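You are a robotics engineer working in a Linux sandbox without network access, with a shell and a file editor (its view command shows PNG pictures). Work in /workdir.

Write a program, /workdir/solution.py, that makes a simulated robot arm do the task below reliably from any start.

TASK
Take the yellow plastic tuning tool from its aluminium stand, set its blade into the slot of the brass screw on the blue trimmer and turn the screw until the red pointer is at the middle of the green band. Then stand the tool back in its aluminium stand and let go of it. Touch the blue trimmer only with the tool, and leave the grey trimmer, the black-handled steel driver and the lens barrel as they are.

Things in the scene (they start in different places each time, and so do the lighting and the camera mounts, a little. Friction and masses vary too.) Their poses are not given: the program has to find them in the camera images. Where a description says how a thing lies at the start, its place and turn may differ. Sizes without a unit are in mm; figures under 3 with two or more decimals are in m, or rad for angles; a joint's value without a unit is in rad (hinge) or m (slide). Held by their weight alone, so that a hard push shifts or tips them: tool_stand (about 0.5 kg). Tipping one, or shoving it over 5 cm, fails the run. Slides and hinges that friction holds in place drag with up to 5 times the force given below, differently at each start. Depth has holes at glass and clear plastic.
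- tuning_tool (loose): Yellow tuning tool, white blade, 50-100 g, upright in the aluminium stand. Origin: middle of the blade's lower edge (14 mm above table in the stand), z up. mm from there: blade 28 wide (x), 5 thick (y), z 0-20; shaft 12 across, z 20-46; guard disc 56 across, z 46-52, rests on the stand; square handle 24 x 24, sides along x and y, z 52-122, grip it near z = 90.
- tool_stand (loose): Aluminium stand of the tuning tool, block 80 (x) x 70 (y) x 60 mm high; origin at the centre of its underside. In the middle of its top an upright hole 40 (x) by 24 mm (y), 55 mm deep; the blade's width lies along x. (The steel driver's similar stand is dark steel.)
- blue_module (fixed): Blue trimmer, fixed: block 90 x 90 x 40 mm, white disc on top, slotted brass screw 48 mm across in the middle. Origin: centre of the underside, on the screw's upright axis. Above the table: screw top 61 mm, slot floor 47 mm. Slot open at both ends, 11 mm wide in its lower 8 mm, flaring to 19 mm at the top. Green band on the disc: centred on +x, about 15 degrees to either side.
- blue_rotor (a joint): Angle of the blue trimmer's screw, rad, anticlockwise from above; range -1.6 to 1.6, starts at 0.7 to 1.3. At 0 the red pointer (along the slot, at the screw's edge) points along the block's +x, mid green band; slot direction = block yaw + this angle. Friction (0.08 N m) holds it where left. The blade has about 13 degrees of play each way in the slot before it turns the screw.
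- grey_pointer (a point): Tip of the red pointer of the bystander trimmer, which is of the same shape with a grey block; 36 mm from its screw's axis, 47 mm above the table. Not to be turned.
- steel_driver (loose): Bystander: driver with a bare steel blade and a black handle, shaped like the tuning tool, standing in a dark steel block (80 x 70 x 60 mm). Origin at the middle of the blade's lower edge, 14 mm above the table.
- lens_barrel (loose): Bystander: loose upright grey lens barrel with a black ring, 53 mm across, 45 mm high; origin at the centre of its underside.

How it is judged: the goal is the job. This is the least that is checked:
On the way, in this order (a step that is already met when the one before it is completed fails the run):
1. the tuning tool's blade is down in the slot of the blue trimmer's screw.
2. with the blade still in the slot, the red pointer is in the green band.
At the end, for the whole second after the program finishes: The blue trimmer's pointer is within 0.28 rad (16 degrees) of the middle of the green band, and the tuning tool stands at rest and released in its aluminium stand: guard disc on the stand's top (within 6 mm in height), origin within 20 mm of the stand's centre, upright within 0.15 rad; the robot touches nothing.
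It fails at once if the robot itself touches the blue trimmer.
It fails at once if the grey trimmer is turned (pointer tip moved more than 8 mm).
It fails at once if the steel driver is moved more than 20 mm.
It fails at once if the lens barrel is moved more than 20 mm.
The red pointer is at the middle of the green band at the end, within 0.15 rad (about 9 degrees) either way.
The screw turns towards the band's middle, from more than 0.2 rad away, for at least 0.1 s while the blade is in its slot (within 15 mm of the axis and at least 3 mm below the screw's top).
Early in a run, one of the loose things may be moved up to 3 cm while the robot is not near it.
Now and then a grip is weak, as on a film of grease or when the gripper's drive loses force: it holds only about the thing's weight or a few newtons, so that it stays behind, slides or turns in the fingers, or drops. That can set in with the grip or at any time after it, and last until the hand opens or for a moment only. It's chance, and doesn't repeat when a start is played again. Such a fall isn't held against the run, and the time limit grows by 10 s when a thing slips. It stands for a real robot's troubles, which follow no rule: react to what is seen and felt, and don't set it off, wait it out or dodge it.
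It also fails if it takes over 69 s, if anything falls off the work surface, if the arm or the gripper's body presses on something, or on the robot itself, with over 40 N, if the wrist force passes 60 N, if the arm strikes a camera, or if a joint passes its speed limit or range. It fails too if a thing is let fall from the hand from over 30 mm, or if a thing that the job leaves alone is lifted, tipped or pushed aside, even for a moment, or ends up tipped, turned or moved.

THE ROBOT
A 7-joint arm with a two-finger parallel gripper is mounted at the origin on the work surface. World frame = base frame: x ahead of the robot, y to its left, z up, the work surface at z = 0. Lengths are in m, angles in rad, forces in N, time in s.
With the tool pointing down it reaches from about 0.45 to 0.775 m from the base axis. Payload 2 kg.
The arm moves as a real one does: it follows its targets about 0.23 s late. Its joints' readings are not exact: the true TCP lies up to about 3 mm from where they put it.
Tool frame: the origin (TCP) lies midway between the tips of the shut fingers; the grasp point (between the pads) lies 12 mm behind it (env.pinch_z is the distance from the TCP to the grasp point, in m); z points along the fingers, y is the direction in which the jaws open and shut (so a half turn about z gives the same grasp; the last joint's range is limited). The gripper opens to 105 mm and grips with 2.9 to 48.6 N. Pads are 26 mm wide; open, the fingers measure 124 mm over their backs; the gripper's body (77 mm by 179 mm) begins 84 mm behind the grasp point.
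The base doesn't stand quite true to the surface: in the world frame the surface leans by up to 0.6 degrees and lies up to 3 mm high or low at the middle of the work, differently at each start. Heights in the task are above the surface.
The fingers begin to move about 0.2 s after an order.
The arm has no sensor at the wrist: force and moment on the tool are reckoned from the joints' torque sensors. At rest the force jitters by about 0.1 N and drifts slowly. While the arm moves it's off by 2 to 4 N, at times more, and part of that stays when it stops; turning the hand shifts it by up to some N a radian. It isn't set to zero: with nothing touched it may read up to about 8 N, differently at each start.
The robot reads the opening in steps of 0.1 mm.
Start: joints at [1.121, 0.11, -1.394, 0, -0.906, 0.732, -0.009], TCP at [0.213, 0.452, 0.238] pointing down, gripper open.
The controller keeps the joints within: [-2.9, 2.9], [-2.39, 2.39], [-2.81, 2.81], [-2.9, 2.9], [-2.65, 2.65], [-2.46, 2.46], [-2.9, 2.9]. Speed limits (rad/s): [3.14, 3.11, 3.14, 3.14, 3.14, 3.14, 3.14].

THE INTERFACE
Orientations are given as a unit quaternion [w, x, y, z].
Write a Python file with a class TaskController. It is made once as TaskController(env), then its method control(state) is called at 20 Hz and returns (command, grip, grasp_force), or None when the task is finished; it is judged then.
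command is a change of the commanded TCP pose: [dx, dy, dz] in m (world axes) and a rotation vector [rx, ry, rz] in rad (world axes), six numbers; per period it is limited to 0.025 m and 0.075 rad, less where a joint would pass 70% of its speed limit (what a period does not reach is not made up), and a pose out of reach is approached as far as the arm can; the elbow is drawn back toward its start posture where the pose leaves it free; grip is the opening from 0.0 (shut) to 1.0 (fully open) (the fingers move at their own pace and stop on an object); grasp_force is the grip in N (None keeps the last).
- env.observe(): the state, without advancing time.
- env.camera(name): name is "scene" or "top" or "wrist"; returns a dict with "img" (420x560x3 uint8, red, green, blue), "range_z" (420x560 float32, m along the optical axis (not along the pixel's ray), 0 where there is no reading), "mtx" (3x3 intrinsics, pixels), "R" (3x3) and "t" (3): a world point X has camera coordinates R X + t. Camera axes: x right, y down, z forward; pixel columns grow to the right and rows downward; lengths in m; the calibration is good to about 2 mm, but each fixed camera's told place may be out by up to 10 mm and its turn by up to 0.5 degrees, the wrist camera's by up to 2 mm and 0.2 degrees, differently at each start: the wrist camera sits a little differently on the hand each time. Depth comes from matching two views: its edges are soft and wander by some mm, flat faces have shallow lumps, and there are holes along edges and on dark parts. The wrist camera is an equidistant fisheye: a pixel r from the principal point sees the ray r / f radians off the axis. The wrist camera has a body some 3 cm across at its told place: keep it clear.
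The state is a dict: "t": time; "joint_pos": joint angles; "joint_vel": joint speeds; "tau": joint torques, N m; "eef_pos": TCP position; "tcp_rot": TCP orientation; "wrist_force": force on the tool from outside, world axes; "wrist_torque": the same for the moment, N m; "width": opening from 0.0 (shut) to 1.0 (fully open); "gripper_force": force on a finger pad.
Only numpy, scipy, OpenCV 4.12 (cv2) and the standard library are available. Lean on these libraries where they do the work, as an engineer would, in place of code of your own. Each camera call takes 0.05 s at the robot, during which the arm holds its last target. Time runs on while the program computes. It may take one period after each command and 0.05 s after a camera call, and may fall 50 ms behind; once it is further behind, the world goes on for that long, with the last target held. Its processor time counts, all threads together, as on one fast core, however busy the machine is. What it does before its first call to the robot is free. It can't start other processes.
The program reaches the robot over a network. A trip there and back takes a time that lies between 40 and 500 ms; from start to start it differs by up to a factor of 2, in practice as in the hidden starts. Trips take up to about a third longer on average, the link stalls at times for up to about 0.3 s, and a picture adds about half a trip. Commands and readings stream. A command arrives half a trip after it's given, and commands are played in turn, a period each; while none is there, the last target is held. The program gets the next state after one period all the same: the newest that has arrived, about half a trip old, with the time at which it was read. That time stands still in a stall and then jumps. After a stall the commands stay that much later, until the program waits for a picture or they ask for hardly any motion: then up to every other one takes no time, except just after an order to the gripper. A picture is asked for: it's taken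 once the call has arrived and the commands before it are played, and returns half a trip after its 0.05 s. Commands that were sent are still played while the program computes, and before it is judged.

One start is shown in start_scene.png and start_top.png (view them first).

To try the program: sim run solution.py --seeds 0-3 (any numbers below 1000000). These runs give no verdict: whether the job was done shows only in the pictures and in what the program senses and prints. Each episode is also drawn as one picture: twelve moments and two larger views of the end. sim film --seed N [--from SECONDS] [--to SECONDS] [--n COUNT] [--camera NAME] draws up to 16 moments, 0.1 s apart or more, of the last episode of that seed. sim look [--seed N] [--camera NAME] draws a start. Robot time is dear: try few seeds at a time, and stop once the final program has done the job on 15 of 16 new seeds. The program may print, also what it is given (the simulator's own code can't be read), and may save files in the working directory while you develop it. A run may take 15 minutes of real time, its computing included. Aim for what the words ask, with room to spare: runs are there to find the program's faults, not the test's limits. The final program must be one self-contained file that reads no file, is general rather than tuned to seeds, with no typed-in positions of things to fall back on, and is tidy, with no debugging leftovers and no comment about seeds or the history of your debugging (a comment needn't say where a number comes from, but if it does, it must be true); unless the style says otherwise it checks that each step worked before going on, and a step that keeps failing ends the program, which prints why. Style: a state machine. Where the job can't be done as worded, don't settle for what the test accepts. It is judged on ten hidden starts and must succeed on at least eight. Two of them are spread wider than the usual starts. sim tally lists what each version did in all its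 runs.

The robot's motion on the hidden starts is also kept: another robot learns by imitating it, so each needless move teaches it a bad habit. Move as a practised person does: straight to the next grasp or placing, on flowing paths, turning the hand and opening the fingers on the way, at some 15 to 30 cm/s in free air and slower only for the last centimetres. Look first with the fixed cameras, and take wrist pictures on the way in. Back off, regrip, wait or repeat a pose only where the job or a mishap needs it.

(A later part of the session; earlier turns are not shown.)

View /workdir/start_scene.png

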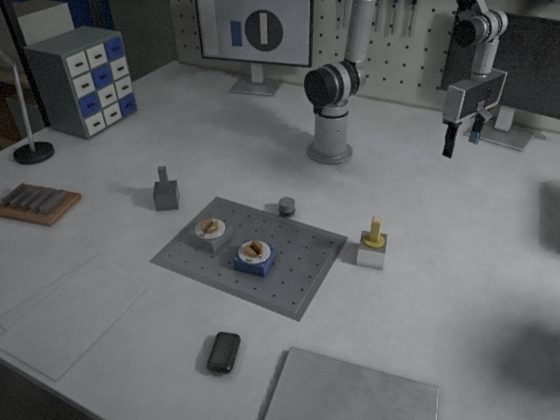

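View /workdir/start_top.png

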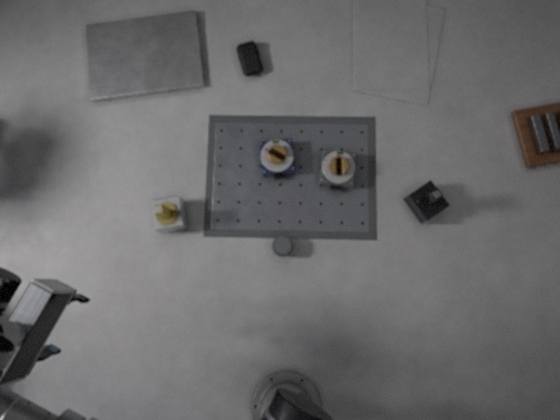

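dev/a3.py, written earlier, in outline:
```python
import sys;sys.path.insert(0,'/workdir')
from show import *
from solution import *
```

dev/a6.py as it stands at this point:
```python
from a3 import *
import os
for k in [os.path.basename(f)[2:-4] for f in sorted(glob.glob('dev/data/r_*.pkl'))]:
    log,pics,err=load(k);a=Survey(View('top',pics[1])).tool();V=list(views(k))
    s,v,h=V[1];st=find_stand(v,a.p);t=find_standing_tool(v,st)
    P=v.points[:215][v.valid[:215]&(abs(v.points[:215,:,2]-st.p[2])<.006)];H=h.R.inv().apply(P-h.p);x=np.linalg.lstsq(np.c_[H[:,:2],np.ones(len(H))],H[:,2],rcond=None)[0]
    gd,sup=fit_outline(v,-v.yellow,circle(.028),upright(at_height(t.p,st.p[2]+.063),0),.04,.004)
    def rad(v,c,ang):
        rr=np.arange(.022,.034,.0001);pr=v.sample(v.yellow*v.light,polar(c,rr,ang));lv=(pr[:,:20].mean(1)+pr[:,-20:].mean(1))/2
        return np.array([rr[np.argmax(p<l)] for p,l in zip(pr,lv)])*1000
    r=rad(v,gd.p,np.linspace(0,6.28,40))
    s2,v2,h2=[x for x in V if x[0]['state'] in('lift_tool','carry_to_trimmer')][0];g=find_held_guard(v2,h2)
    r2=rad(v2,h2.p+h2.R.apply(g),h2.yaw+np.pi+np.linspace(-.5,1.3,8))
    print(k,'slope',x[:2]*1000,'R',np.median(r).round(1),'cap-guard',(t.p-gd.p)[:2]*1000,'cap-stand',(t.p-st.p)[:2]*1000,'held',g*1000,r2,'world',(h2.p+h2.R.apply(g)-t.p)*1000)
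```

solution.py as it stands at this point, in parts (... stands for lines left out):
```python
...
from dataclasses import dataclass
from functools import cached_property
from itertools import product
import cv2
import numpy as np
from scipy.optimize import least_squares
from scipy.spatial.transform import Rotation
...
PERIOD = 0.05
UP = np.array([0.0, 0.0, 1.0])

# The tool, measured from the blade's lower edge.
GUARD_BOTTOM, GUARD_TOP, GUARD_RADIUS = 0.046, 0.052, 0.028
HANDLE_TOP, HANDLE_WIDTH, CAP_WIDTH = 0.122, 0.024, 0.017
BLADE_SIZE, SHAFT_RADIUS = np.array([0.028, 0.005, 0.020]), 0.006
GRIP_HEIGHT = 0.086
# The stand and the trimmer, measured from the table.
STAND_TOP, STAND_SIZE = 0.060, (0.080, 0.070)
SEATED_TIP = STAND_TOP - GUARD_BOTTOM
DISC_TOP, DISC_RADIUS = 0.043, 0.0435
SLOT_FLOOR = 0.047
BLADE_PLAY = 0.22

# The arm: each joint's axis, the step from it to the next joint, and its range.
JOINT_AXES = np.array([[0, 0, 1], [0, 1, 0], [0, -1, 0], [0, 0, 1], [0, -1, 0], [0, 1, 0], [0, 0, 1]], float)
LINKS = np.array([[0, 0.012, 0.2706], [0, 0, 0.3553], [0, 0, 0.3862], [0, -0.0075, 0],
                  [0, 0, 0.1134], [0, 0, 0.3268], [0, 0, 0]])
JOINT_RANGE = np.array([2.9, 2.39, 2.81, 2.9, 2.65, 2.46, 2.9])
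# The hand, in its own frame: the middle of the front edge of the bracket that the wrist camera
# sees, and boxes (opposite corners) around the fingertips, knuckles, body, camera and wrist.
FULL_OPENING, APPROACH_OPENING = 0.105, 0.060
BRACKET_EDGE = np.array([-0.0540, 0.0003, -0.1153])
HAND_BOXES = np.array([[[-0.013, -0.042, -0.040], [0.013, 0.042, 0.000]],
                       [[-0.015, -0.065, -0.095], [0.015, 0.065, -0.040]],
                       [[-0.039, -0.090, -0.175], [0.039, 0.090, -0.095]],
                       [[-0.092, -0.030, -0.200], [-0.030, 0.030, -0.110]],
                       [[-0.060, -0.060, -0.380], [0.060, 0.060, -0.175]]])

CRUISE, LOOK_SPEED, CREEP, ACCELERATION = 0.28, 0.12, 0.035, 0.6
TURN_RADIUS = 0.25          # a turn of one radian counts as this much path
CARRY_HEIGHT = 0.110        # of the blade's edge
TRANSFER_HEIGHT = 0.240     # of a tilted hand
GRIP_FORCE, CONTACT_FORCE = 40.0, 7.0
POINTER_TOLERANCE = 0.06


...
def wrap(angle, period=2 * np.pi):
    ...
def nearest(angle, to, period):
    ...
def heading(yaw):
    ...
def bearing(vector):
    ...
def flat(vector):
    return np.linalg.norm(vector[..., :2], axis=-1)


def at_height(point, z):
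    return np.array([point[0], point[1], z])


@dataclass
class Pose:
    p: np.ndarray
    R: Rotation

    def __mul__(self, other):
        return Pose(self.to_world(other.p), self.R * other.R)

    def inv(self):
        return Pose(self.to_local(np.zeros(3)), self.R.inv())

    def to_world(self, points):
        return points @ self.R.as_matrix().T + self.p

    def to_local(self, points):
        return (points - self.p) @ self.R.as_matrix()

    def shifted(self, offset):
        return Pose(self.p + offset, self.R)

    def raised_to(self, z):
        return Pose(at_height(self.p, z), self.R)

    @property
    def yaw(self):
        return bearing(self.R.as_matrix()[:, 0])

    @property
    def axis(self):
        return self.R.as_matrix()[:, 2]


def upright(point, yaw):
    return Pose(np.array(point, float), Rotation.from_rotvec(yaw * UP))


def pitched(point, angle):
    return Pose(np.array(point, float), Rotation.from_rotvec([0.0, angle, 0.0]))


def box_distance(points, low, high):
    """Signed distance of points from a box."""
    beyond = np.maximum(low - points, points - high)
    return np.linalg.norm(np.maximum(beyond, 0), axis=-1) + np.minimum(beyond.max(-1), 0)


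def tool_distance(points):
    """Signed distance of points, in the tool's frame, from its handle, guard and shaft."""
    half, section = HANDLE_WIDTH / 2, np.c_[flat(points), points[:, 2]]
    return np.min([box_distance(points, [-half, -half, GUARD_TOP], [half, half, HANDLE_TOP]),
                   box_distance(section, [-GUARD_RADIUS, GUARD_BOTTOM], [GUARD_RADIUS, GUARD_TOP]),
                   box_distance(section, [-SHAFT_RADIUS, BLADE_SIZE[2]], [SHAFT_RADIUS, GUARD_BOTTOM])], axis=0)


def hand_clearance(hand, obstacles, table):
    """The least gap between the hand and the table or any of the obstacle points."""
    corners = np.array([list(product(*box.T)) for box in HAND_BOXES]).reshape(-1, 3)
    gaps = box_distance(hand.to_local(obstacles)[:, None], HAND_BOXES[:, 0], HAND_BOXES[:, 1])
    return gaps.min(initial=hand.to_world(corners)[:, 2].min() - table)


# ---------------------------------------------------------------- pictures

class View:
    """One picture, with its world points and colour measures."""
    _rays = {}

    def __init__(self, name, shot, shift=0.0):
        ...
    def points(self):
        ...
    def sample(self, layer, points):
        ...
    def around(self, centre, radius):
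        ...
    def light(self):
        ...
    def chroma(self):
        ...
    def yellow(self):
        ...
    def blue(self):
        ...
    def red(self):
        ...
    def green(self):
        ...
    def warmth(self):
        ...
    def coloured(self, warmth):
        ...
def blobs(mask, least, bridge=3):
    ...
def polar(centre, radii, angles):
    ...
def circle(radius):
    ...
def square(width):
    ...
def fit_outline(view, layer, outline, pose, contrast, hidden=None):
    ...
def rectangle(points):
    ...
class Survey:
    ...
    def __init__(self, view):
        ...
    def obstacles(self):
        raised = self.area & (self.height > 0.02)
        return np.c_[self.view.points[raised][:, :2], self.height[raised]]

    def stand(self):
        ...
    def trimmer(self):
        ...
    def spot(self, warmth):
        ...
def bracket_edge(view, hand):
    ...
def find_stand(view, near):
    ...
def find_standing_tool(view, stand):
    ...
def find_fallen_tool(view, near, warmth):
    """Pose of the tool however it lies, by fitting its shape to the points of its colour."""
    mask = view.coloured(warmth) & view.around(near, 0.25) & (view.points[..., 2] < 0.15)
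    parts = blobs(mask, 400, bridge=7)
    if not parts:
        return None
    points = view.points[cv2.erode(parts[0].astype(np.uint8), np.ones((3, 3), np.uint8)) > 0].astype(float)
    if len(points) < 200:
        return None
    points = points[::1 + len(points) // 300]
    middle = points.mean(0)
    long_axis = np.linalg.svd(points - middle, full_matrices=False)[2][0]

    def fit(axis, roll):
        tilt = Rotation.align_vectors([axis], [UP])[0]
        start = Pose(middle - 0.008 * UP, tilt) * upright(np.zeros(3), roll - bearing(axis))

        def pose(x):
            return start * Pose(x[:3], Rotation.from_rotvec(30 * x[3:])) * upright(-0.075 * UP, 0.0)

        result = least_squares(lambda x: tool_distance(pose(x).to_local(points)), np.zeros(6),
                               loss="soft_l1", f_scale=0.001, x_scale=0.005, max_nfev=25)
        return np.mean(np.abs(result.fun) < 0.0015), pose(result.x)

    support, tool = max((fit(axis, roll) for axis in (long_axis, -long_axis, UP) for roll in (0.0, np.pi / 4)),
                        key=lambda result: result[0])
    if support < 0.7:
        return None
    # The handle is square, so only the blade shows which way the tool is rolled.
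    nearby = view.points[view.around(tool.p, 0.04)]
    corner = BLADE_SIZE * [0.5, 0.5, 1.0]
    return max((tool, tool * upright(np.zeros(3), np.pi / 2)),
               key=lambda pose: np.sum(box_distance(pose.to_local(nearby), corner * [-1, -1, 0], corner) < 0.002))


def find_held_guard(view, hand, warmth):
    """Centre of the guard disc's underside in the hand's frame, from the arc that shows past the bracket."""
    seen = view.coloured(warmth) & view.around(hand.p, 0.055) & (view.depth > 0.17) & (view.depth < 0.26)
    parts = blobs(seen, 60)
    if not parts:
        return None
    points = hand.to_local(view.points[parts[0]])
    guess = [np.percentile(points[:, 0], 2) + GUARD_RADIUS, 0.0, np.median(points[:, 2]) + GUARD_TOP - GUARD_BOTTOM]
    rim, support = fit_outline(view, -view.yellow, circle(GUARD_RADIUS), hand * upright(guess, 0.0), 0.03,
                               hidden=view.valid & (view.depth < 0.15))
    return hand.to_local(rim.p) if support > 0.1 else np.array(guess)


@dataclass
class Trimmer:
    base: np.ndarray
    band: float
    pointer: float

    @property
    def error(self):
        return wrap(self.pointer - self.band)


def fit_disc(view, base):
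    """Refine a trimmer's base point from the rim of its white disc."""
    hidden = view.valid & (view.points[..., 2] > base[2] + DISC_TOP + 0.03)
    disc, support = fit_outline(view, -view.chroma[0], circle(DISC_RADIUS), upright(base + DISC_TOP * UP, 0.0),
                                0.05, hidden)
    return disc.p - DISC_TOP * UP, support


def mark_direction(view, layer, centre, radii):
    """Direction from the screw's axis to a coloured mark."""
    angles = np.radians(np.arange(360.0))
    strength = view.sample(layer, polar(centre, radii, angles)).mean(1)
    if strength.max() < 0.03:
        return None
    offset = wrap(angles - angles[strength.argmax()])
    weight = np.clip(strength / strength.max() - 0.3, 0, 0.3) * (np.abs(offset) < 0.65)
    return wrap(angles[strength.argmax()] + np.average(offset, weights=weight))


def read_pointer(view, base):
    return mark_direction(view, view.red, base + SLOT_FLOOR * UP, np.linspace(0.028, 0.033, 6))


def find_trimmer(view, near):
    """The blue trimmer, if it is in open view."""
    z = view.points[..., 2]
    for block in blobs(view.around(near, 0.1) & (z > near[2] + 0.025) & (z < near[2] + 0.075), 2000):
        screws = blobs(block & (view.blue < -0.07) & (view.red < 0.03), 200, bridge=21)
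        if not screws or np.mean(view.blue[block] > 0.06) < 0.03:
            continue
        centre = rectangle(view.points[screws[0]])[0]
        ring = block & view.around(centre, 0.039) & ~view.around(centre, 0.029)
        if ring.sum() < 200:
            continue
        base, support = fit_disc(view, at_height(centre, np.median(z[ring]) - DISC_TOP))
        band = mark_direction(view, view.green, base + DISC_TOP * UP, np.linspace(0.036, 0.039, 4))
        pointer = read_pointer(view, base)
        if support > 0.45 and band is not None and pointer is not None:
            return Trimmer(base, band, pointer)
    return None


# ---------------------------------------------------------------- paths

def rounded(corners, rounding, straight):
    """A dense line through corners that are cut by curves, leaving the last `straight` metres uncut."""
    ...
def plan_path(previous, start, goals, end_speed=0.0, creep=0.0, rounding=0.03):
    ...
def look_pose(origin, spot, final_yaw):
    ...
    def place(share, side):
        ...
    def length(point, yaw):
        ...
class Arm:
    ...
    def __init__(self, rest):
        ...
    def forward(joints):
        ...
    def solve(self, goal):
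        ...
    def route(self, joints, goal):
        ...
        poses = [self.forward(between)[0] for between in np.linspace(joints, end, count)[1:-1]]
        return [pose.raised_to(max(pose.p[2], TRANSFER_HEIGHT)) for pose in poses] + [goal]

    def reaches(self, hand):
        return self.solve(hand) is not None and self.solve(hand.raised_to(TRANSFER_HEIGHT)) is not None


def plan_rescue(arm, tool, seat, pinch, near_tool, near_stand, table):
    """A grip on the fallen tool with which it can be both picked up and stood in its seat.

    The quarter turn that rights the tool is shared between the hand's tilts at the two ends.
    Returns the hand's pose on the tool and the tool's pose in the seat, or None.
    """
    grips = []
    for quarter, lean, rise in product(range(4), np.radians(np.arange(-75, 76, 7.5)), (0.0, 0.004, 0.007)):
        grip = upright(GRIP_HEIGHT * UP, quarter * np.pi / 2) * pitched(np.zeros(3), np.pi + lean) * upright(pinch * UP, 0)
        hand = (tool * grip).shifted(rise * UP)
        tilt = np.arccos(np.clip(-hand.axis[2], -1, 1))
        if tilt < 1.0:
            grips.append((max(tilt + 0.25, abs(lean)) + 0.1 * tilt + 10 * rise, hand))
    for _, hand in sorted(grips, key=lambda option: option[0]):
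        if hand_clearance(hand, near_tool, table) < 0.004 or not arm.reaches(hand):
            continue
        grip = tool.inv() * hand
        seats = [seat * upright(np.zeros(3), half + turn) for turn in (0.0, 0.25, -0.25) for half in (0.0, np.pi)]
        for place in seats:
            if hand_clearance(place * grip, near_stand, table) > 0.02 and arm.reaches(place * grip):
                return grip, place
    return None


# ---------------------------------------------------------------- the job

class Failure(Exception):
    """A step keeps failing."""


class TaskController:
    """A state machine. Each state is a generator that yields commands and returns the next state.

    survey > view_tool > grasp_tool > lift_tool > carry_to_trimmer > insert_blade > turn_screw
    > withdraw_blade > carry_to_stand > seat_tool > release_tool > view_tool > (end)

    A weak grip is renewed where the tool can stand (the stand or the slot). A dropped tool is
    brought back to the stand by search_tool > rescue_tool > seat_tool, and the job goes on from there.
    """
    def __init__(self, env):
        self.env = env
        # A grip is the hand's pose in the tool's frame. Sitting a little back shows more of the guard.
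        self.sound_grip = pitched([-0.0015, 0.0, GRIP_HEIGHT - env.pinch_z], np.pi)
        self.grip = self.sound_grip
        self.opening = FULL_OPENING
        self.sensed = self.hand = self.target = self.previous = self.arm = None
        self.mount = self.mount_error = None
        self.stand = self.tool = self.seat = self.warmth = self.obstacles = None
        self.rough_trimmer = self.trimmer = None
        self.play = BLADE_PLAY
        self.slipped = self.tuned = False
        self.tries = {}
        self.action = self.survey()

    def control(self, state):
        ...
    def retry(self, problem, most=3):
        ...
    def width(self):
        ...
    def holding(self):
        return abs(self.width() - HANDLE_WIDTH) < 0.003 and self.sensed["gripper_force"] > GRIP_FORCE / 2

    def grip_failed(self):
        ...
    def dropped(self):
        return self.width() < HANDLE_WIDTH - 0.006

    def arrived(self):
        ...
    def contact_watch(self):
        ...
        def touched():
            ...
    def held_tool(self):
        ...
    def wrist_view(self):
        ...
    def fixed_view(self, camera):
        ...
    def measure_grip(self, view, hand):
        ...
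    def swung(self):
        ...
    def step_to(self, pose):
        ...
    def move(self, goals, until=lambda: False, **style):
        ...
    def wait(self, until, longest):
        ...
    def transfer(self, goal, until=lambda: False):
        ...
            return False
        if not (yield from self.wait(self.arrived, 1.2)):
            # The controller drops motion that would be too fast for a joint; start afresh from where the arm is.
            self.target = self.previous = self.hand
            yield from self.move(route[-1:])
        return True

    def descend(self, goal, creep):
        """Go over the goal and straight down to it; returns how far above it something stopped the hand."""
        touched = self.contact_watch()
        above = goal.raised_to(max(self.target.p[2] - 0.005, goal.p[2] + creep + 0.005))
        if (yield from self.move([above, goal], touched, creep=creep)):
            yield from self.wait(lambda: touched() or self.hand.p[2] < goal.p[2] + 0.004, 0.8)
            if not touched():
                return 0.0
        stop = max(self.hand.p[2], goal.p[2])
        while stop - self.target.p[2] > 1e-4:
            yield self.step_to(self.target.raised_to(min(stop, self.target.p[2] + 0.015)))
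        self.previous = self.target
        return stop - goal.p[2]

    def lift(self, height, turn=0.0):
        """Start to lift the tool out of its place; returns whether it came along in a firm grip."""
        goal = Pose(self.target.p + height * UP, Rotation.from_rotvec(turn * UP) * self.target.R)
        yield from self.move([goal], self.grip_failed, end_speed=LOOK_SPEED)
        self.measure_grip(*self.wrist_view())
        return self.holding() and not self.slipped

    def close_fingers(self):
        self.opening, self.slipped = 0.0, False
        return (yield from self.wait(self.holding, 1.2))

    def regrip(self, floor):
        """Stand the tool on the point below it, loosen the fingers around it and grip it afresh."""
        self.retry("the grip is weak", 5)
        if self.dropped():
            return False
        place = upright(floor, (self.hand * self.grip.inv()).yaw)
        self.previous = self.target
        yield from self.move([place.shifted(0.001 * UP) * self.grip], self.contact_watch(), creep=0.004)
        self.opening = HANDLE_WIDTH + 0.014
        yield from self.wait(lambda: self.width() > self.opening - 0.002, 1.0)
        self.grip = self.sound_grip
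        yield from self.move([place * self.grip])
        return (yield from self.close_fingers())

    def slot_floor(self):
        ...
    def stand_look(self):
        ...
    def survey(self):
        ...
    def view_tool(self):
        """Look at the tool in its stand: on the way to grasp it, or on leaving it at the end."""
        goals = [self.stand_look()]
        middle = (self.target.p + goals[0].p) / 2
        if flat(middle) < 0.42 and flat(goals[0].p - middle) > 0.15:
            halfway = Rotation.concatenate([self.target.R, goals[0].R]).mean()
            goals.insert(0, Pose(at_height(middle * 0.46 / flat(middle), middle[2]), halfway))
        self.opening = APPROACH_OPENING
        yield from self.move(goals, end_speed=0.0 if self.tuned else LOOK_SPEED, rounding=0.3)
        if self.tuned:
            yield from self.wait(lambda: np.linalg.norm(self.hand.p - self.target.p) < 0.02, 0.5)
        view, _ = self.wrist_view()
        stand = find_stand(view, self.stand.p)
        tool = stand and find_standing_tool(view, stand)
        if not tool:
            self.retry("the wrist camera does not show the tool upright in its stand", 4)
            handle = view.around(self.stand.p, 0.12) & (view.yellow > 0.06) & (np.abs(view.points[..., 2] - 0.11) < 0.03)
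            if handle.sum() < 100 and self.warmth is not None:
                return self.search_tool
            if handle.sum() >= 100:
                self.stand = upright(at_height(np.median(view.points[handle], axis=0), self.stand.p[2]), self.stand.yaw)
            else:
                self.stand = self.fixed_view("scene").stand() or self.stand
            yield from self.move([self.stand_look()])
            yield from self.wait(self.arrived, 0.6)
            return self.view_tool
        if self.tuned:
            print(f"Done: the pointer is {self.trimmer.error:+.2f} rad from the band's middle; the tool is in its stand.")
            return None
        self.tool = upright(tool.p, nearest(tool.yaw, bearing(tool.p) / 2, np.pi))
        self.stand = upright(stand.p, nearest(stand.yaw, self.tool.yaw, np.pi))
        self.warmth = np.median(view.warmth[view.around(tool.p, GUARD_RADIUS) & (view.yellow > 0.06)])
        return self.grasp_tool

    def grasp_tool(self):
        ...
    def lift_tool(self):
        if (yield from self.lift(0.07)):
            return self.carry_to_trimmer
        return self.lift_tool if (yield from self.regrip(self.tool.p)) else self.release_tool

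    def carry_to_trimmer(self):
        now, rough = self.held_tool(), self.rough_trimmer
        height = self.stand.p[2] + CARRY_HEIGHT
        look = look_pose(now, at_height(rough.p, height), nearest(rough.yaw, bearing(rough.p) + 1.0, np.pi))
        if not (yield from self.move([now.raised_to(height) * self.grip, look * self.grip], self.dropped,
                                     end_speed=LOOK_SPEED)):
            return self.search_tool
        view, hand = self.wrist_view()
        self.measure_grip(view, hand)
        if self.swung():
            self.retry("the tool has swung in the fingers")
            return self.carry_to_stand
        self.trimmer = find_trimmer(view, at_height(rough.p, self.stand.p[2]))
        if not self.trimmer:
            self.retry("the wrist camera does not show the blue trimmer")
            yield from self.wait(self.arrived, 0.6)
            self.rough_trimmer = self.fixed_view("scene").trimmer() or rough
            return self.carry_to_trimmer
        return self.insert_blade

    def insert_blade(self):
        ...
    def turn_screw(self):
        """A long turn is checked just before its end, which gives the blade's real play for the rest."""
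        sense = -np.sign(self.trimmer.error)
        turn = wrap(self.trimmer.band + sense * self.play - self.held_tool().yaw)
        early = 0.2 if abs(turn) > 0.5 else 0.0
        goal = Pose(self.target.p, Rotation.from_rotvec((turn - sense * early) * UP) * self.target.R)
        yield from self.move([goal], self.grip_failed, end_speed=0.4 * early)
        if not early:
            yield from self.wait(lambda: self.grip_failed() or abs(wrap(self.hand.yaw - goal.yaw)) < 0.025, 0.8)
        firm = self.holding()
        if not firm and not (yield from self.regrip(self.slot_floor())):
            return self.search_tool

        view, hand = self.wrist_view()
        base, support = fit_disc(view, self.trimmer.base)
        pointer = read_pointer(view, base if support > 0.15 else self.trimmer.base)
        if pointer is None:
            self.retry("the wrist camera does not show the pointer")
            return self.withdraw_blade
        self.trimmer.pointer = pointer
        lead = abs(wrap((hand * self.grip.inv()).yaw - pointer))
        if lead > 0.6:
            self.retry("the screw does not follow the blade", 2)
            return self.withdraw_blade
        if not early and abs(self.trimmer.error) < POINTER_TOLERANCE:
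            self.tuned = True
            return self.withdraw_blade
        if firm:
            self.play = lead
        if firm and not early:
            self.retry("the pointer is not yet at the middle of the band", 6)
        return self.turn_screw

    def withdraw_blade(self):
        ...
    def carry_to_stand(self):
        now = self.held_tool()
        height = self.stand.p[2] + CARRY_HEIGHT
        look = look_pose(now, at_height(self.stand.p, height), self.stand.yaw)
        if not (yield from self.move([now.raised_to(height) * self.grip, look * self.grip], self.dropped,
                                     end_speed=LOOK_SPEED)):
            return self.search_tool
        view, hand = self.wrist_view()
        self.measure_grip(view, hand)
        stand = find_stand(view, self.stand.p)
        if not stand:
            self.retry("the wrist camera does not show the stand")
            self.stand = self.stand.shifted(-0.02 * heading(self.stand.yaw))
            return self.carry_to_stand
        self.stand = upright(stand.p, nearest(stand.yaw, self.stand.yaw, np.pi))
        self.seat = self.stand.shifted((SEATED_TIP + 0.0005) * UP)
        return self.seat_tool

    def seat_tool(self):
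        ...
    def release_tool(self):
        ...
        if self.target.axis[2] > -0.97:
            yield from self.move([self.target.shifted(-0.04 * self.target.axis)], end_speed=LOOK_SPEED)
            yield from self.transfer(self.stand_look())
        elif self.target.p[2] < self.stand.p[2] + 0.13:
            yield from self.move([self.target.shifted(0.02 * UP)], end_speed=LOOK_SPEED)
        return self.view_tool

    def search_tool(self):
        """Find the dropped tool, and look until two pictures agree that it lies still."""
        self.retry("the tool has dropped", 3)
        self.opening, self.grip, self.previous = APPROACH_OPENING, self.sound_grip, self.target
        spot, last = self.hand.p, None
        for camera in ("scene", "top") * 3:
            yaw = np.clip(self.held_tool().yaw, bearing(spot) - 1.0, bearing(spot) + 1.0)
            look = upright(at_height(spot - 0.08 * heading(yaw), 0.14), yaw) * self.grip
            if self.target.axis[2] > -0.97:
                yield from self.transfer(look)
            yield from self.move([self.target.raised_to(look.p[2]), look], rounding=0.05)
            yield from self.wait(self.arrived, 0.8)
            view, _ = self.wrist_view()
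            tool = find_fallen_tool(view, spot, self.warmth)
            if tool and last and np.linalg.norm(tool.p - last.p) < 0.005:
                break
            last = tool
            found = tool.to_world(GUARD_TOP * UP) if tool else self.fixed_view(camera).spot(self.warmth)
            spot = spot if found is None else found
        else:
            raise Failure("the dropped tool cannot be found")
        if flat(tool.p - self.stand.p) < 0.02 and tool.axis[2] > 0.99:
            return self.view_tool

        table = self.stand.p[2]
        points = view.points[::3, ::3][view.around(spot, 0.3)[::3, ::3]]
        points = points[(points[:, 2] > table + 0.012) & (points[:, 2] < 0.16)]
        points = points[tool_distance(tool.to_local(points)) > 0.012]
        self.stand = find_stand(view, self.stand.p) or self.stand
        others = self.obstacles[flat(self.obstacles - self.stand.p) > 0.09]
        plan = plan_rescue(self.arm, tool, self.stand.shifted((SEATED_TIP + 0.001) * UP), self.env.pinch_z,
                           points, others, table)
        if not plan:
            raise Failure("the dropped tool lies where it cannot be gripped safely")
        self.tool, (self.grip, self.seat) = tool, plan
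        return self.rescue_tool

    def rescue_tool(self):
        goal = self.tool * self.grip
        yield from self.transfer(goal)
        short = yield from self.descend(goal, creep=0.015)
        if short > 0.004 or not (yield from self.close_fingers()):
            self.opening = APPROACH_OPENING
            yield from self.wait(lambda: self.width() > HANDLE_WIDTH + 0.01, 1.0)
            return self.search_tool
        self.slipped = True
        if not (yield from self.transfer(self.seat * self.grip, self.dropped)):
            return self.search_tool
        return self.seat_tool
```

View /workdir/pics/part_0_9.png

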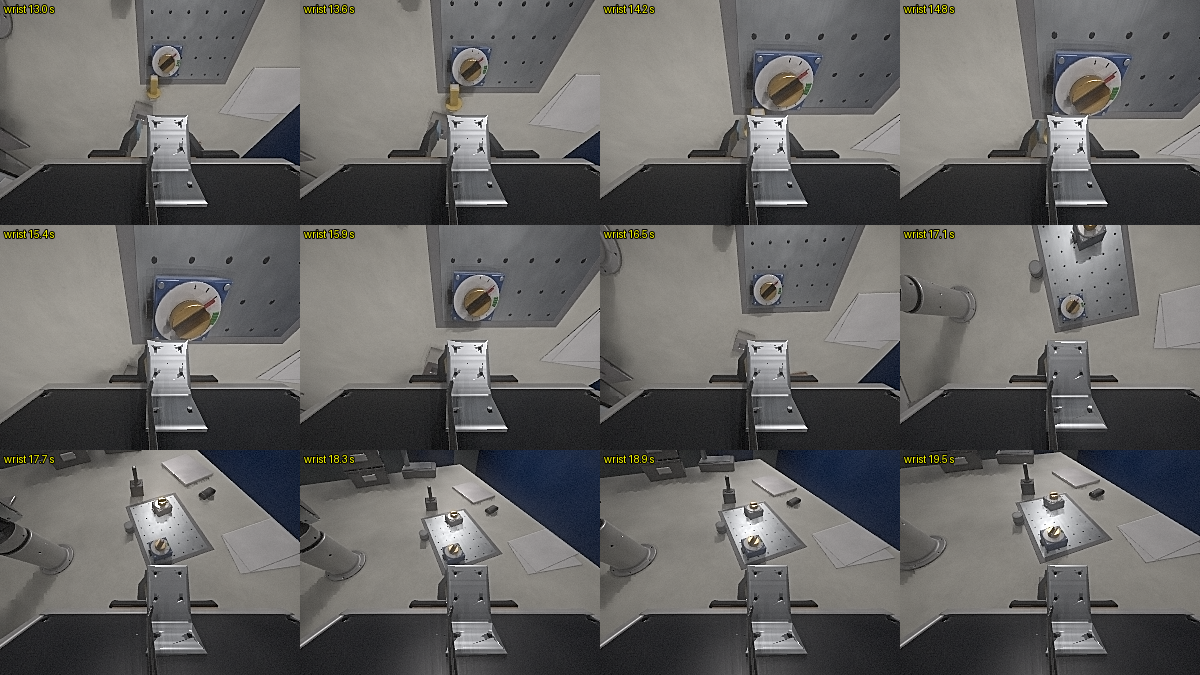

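```bash
cd /workdir; python3 - <<'E'
s=open('solution.py').read()
def rep(a,b):
    global s
    assert a in s,a
    s=s.replace(a,b)
def between(a,b,new):
    global s
    i=s.index(a);j=s.index(b,i) if b else len(s)
    s=s[:i]+new+s[j:]
rep("GRIP_HEIGHT = 0.086\n","GRIP_HEIGHT = 0.086\nLYING_PITCH = np.radians(102.5)     # of its axis from upright, when it rests on its guard and its handle's end\n")
between("# The hand, in its own frame","CRUISE,",'''# The hand, in its own frame: the middle of the front edge of the bracket that the wrist camera
# sees, and boxes (opposite corners) around the shut fingertips, knuckles, body, camera and wrist.
BRACKET_EDGE = np.array([-0.0540, 0.0003, -0.1153])
HAND_BOXES = np.array([[[-0.013, -0.011, -0.040], [0.013, 0.011, 0.000]],
                       [[-0.015, -0.035, -0.095], [0.015, 0.035, -0.040]],
                       [[-0.039, -0.090, -0.175], [0.039, 0.090, -0.095]],
                       [[-0.092, -0.030, -0.200], [-0.030, 0.030, -0.110]],
                       [[-0.060, -0.060, -0.380], [0.060, 0.060, -0.175]]])
FULL_OPENING, APPROACH_OPENING = 0.105, 0.060
SLACK = 0.016               # opening beyond what is held, where room is short

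''')
between("def tool_distance","# ---------------------------------------------------------------- pictures",'''def yellow_distance(points):
    """Signed distance of points, in the tool's frame, from its handle and guard."""
    half, section = HANDLE_WIDTH / 2, np.c_[flat(points), points[:, 2]]
    return np.minimum(box_distance(points, [-half, -half, GUARD_TOP], [half, half, HANDLE_TOP]),
                      box_distance(section, [-GUARD_RADIUS, GUARD_BOTTOM], [GUARD_RADIUS, GUARD_TOP]))


def white_distance(points):
    """Signed distance of points, in the tool's frame, from its shaft and blade."""
    half, section = BLADE_SIZE * [0.5, 0.5, 1.0], np.c_[flat(points), points[:, 2]]
    return np.minimum(box_distance(points, half * [-1, -1, 0], half),
                      box_distance(section, [-SHAFT_RADIUS, BLADE_SIZE[2]], [SHAFT_RADIUS, GUARD_BOTTOM]))


def hand_clearance(hand, opening, obstacles, table):
    """The least gap between the hand and the table or any of the obstacle points."""
    boxes = HAND_BOXES.copy()
    boxes[:2, :, 1] += [-opening / 2, opening / 2]
    corners = np.array([list(product(*box.T)) for box in boxes]).reshape(-1, 3)
    gaps = box_distance(hand.to_local(obstacles)[:, None], boxes[:, 0], boxes[:, 1])
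    return gaps.min(initial=hand.to_world(corners)[:, 2].min() - table)


''')
rep("lambda x: tool_distance(","lambda x: yellow_distance(")
between("    corner = BLADE_SIZE * [0.5","def find_held_guard",'''    return max((tool, tool * upright(np.zeros(3), np.pi / 2)),
               key=lambda pose: np.sum(white_distance(pose.to_local(nearby)) < 0.002))


''')
rep('''        raised = self.area & (self.height > 0.02)
        return np.c_[self.view.points[raised][:, :2], self.height[raised]]''','''        """Points on all that stands on the table."""
        raised = cv2.medianBlur((self.area & (self.height > 0.018)).astype(np.uint8), 3) > 0
        return np.c_[self.view.points[raised & self.area][:, :2], self.height[raised & self.area]][::3]''')
between("def plan_rescue","# ---------------------------------------------------------------- the job",'''@dataclass
class Rescue:
    """Plans how to take up a fallen tool. A plan is a grip, the width gripped and the tool's new pose."""
    arm: Arm
    tool: Pose
    pinch: float
    table: float
    beside_tool: np.ndarray
    on_table: np.ndarray

    def grips(self, height, widths):
        """Hand poses from above at a height on the tool, with the hand's tilt, its lean on the tool and the width."""
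        for quarter, lean, rise in product(range(4), np.radians(np.arange(-120, 121, 7.5)), (0.0, 0.004, 0.007)):
            jaws = self.tool * upright(height * UP, quarter * np.pi / 2)
            if abs(jaws.R.as_matrix()[2, 1]) < 0.6:
                hand = (jaws * pitched(np.zeros(3), np.pi + lean) * upright(self.pinch * UP, 0.0)).shifted(rise * UP)
                yield hand, np.arccos(np.clip(-hand.axis[2], -1, 1)) + 10 * rise, abs(lean), widths[quarter % 2]

    def first_safe(self, grips, places, obstacles, steepest):
        for hand, _, _, width in grips:
            if hand_clearance(hand, width + SLACK, self.beside_tool, self.table) < 0.004 or not self.arm.reaches(hand):
                continue
            grip = self.tool.inv() * hand
            for place in places:
                end = place * grip
                if (-end.axis[2] > np.cos(steepest) and hand_clearance(end, width + SLACK, obstacles, -1.0) > 0.02
                        and self.arm.reaches(end)):
                    return grip, width, place
        return None

    def into(self, seat):
        """Straight into the stand: the hand's tilts at the two ends share the turn that rights the tool."""
        grips = [grip for grip in self.grips(GRIP_HEIGHT, [HANDLE_WIDTH] * 2) if grip[1] < 1.05 and grip[2] < 1.32]
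        grips.sort(key=lambda grip: max(grip[1] + 0.25, grip[2]) + 0.1 * grip[1])
        seats = [seat * upright(np.zeros(3), half + turn) for turn in (0.0, 0.25, -0.25) for half in (0.0, np.pi)]
        return self.first_safe(grips, seats, self.on_table[flat(self.on_table - seat.p) > 0.08], 1.35)

    def into_the_open(self, seat):
        """To a free spot, lying across the arm's reach, from where it can go into the stand."""
        spots = [reach * heading(angle) for reach in (0.44, 0.5, 0.56, 0.62) for angle in np.linspace(-1.0, 1.0, 21)]
        spots = [spot for spot in spots if flat(self.on_table - spot).min() > 0.14]
        spots.sort(key=lambda spot: flat(spot - self.tool.p) + flat(spot - seat.p))
        places = [upright(at_height(spot, self.table + GUARD_RADIUS + 0.003), bearing(spot) + side)
                  * pitched(np.zeros(3), LYING_PITCH) * upright(-GUARD_TOP * UP, quarter * np.pi / 2)
                  for spot in spots[:3] for side in (1.9, -1.9) for quarter in range(4)]
        grips = [grip for height, widths in ((GRIP_HEIGHT, [HANDLE_WIDTH] * 2), (0.108, [HANDLE_WIDTH] * 2),
                                             (0.008, BLADE_SIZE[1::-1]))
                 for grip in sorted(self.grips(height, widths), key=lambda grip: grip[1]) if grip[1] < 0.45]
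        return self.first_safe(grips, places, self.on_table, 0.8)


''')
rep('''        self.opening = FULL_OPENING
''','''        self.opening, self.held_width = FULL_OPENING, HANDLE_WIDTH
''')
rep("abs(self.width() - HANDLE_WIDTH) < 0.003","abs(self.width() - self.held_width) < 0.003")
rep("return self.width() < HANDLE_WIDTH - 0.006","return self.opening == 0.0 and self.width() < 0.6 * self.held_width")
between("    def descend(","    def lift(",'''    def descend(self, goal, creep):
        """Go over the goal and straight down to it; returns how far above it the hand was stopped."""
        touched = self.contact_watch()
        above = goal.raised_to(max(self.target.p[2] - 0.005, goal.p[2] + creep + 0.005))
        if (yield from self.move([above, goal], lambda: touched() or self.dropped(), creep=creep)):
            yield from self.wait(lambda: touched() or self.hand.p[2] < goal.p[2] + 0.004, 0.8)
            if not touched():
                return 0.0
        stop = max(self.hand.p[2], goal.p[2])
        while self.target.p[2] < stop + 0.001:
            yield self.step_to(self.target.raised_to(min(stop + 0.0015, self.target.p[2] + 0.015)))
        self.previous = self.target
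        return stop - goal.p[2]

''')
between("    def close_fingers(","    def regrip(",'''    def close_fingers(self, width=HANDLE_WIDTH):
        self.opening, self.held_width, self.slipped = 0.0, width, False
        return (yield from self.wait(self.holding, 1.2))

    def loosen_fingers(self):
        self.opening = max(self.width(), self.held_width) + SLACK
        yield from self.wait(lambda: self.width() > self.opening - 0.003, 1.0)

''')
rep('''        self.opening = HANDLE_WIDTH + 0.014
        yield from self.wait(lambda: self.width() > self.opening - 0.002, 1.0)
''','''        yield from self.loosen_fingers()
''')
rep('''        self.measure_grip(view, hand)
        if self.swung():''','''        self.measure_grip(view, hand)
        if self.swung():''')
between("    def search_tool(",None,'''    def search_tool(self):
        """Find the dropped tool, looking until it is seen to lie still, and plan how to take it up."""
        self.retry("the tool is out of the hand and not in its stand", 4)
        if self.opening == 0.0 and not self.dropped():
            yield from self.loosen_fingers()
        self.grip, self.previous = self.sound_grip, self.target
        spot, last = self.hand.p, self.seat
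        for camera in ("scene", "top") * 3:
            yaw = bearing(spot) + np.clip(wrap(self.held_tool().yaw - bearing(spot)), -1.5, 1.5)
            look = upright(at_height(spot - 0.08 * heading(yaw), 0.14), yaw) * self.grip
            if (self.target.R * look.R.inv()).magnitude() > 1.0:
                yield from self.transfer(look)
            yield from self.move([self.target.raised_to(look.p[2]), look], rounding=0.05)
            yield from self.wait(self.arrived, 0.8)
            view, _ = self.wrist_view()
            tool = find_fallen_tool(view, spot, self.warmth)
            if tool and last and np.linalg.norm(tool.p - last.p) < 0.005:
                break
            last = tool
            found = tool.to_world(GUARD_TOP * UP) if tool else self.fixed_view(camera).spot(self.warmth)
            spot = spot if found is None else found
        else:
            raise Failure("the dropped tool cannot be found")
        if flat(tool.p - self.stand.p) < 0.02 and tool.axis[2] > 0.99:
            return self.view_tool

        # The fall may have turned the screw or shifted the stand.
        trimmer = self.tuned and find_trimmer(view, self.trimmer.base)
        if trimmer and abs(trimmer.error) > 2 * POINTER_TOLERANCE:
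            self.tuned, self.rough_trimmer = False, upright(trimmer.base, trimmer.pointer)
        self.stand = find_stand(view, self.stand.p) or self.stand

        table = self.stand.p[2]
        points = view.points[::3, ::3][view.around(spot, 0.3)[::3, ::3]]
        points = points[(points[:, 2] > table + 0.014) & (points[:, 2] < 0.16)]
        points = points[np.minimum(yellow_distance(tool.to_local(points)), white_distance(tool.to_local(points))) > 0.008]
        rescue = Rescue(self.arm, tool, self.env.pinch_z, table, points, self.obstacles)
        seat = self.stand.shifted((SEATED_TIP + 0.001) * UP)
        plan = rescue.into(seat) or rescue.into_the_open(seat)
        if not plan:
            raise Failure("the dropped tool lies where it cannot be gripped safely")
        self.tool, (self.grip, self.held_width, self.seat) = tool, plan
        return self.rescue_tool

    def rescue_tool(self):
        pickup, setdown = self.tool * self.grip, self.seat * self.grip
        self.opening = self.held_width + SLACK
        yield from self.transfer(pickup)
        if (yield from self.descend(pickup, creep=0.02)) > 0.004 or not (yield from self.close_fingers(self.held_width)):
            return self.search_tool
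        if not (yield from self.transfer(setdown, self.dropped)):
            return self.search_tool
        if self.seat.axis[2] > 0.9:
            self.slipped = True
            return self.seat_tool
        yield from self.descend(setdown, creep=0.02)
        yield from self.loosen_fingers()
        return self.search_tool
''')
open('solution.py','w').write(s)
E
cat > dev/a9.py <<'E'
from a3 import *
import time,os
for k in sys.argv[1:]:
    V=list(views(k));s,v,h=V[1];log,pics,_=load(k);sv=Survey(View('top',pics[1]));st=find_stand(v,sv.stand().p);w=np.median(v.warmth[v.around(sv.stand().p,.03)&(v.yellow>.06)])
    s,v,h=[x for x in V if x[0]['state']=='search_tool'][-1]
    t=find_fallen_tool(v,h.p,w);table=st.p[2]
    P=v.points[::3,::3][v.around(t.p,.3)[::3,::3]];P=P[(P[:,2]>table+.014)&(P[:,2]<.16)];L=t.to_local(P);P=P[np.minimum(yellow_distance(L),white_distance(L))>.008]
    r=Rescue(Arm(log[0][0]['joint_pos']),t,.0115,table,P,sv.obstacles());print(k,t.p*1000,len(P),len(sv.obstacles()))
    for f in(r.into,r.into_the_open):
        t0=time.time();p=f(st.shifted(.015*UP));print('  ',f.__name__,p and (p[0].p*1000,p[1],p[2].p*1000,np.degrees(np.arccos(-(t*p[0]).axis[2])).round(),np.degrees(np.arccos(-(p[2]*p[0]).axis[2])).round()),round(time.time()-t0,2))
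for k in [os.path.basename(f)[2:-4] for f in sorted(glob.glob('dev/data/r_*.pkl'))]:
    V=list(views(k));s,v,h=V[1];sv=Survey(View('top',load(k)[1][1]));w=np.median(v.warmth[v.around(sv.stand().p,.03)&(v.yellow>.06)]);o=[]
    for s,v,h in V:
        if s['state'] in('lift_tool','carry_to_trimmer','withdraw_blade','carry_to_stand'):
            m=v.around(h.p,.04)&(v.yellow>.06)&(v.depth<.22)
            if m.sum()>30:o.append(np.percentile(v.warmth[m],80)-w)
    print(k,np.array(o)*100)
E
python3 dev/a9.py 215980748 215989410 216014009 216003703
```

```text
215980748 [418.8 -38.9  36.6] 1336 1580
   into None 0.03
   into_the_open (array([0.3, 4.3, 9.4]), np.float64(0.028), array([352.4, 293.9,  42.6]), np.float64(3.0), np.float64(3.0)) 0.12
215989410 [602.4 183.2  36.1] 1414 1629
   into None 0.03
   into_the_open (array([-0. , 11.1, 89. ]), 0.024, array([321.3, 327.7,  40.3]), np.float64(3.0), np.float64(3.0)) 0.04
216014009 [ 470.5 -299.3    8.2] 1062 1596
   into (array([ 0. ,  8.1, 77.9]), 0.024, array([ 421.3, -352.1,   15.8]), np.float64(23.0), np.float64(45.0)) 0.02
   into_the_open (array([ 0. , 10.6, 81.6]), 0.024, array([ 287. , -358.1,   43. ]), np.float64(1.0), np.float64(35.0)) 0.05
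216003703 [ 468.8 -105.1   38.8] 991 1571
   into (array([-0.3,  6.1, 79.4]), 0.024, array([ 434.2, -361.2,   14.2]), np.float64(43.0), np.float64(60.0)) 0.02
   into_the_open (array([ 0. , 11.1, 89. ]), 0.024, array([ 206.2, -410. ,   41.5]), np.float64(5.0), np.float64(3.0)) 0.04
215123509 [1.4 0. ]
215124810 [2.9]
215128366 [0.8 0.9]
215285463 [0.8 0.8 1.  1.4 1.7 1.8]
215285933 [0.8 0.8 0.9 1.1 1.8 1.5]
215287728 [-0.4 -0.2  0.1  0.5  0.7  0.5]
215290869 [1.7 1.6 1.6 1.6 1.5 1.6]
215302265 [3.1 1.1]
215303959 [3.  3.4 3.2 3.1 3.1 3.2]
215312533 [ 0.1  0.  -0.  -0.  -0.   0.2]
215313323 [0.4 1.7 2.1 0.7]
215783533 [0.7 0.3 0.2 1.2]
215783688 [0.9 1.3 1.2 0.9]
215785245 [1.5 1.2 0.9 1.6]
215787089 [ 0.   0.1  1.1  1.3 -0.5]
215980748 [2.6]
215989410 [0.4 1.8 2.1]
216003703 [0.5 0.9 2.7 3.8 0.9]
216014009 [2.1 1.6 1.1 3.5 0.9]
```

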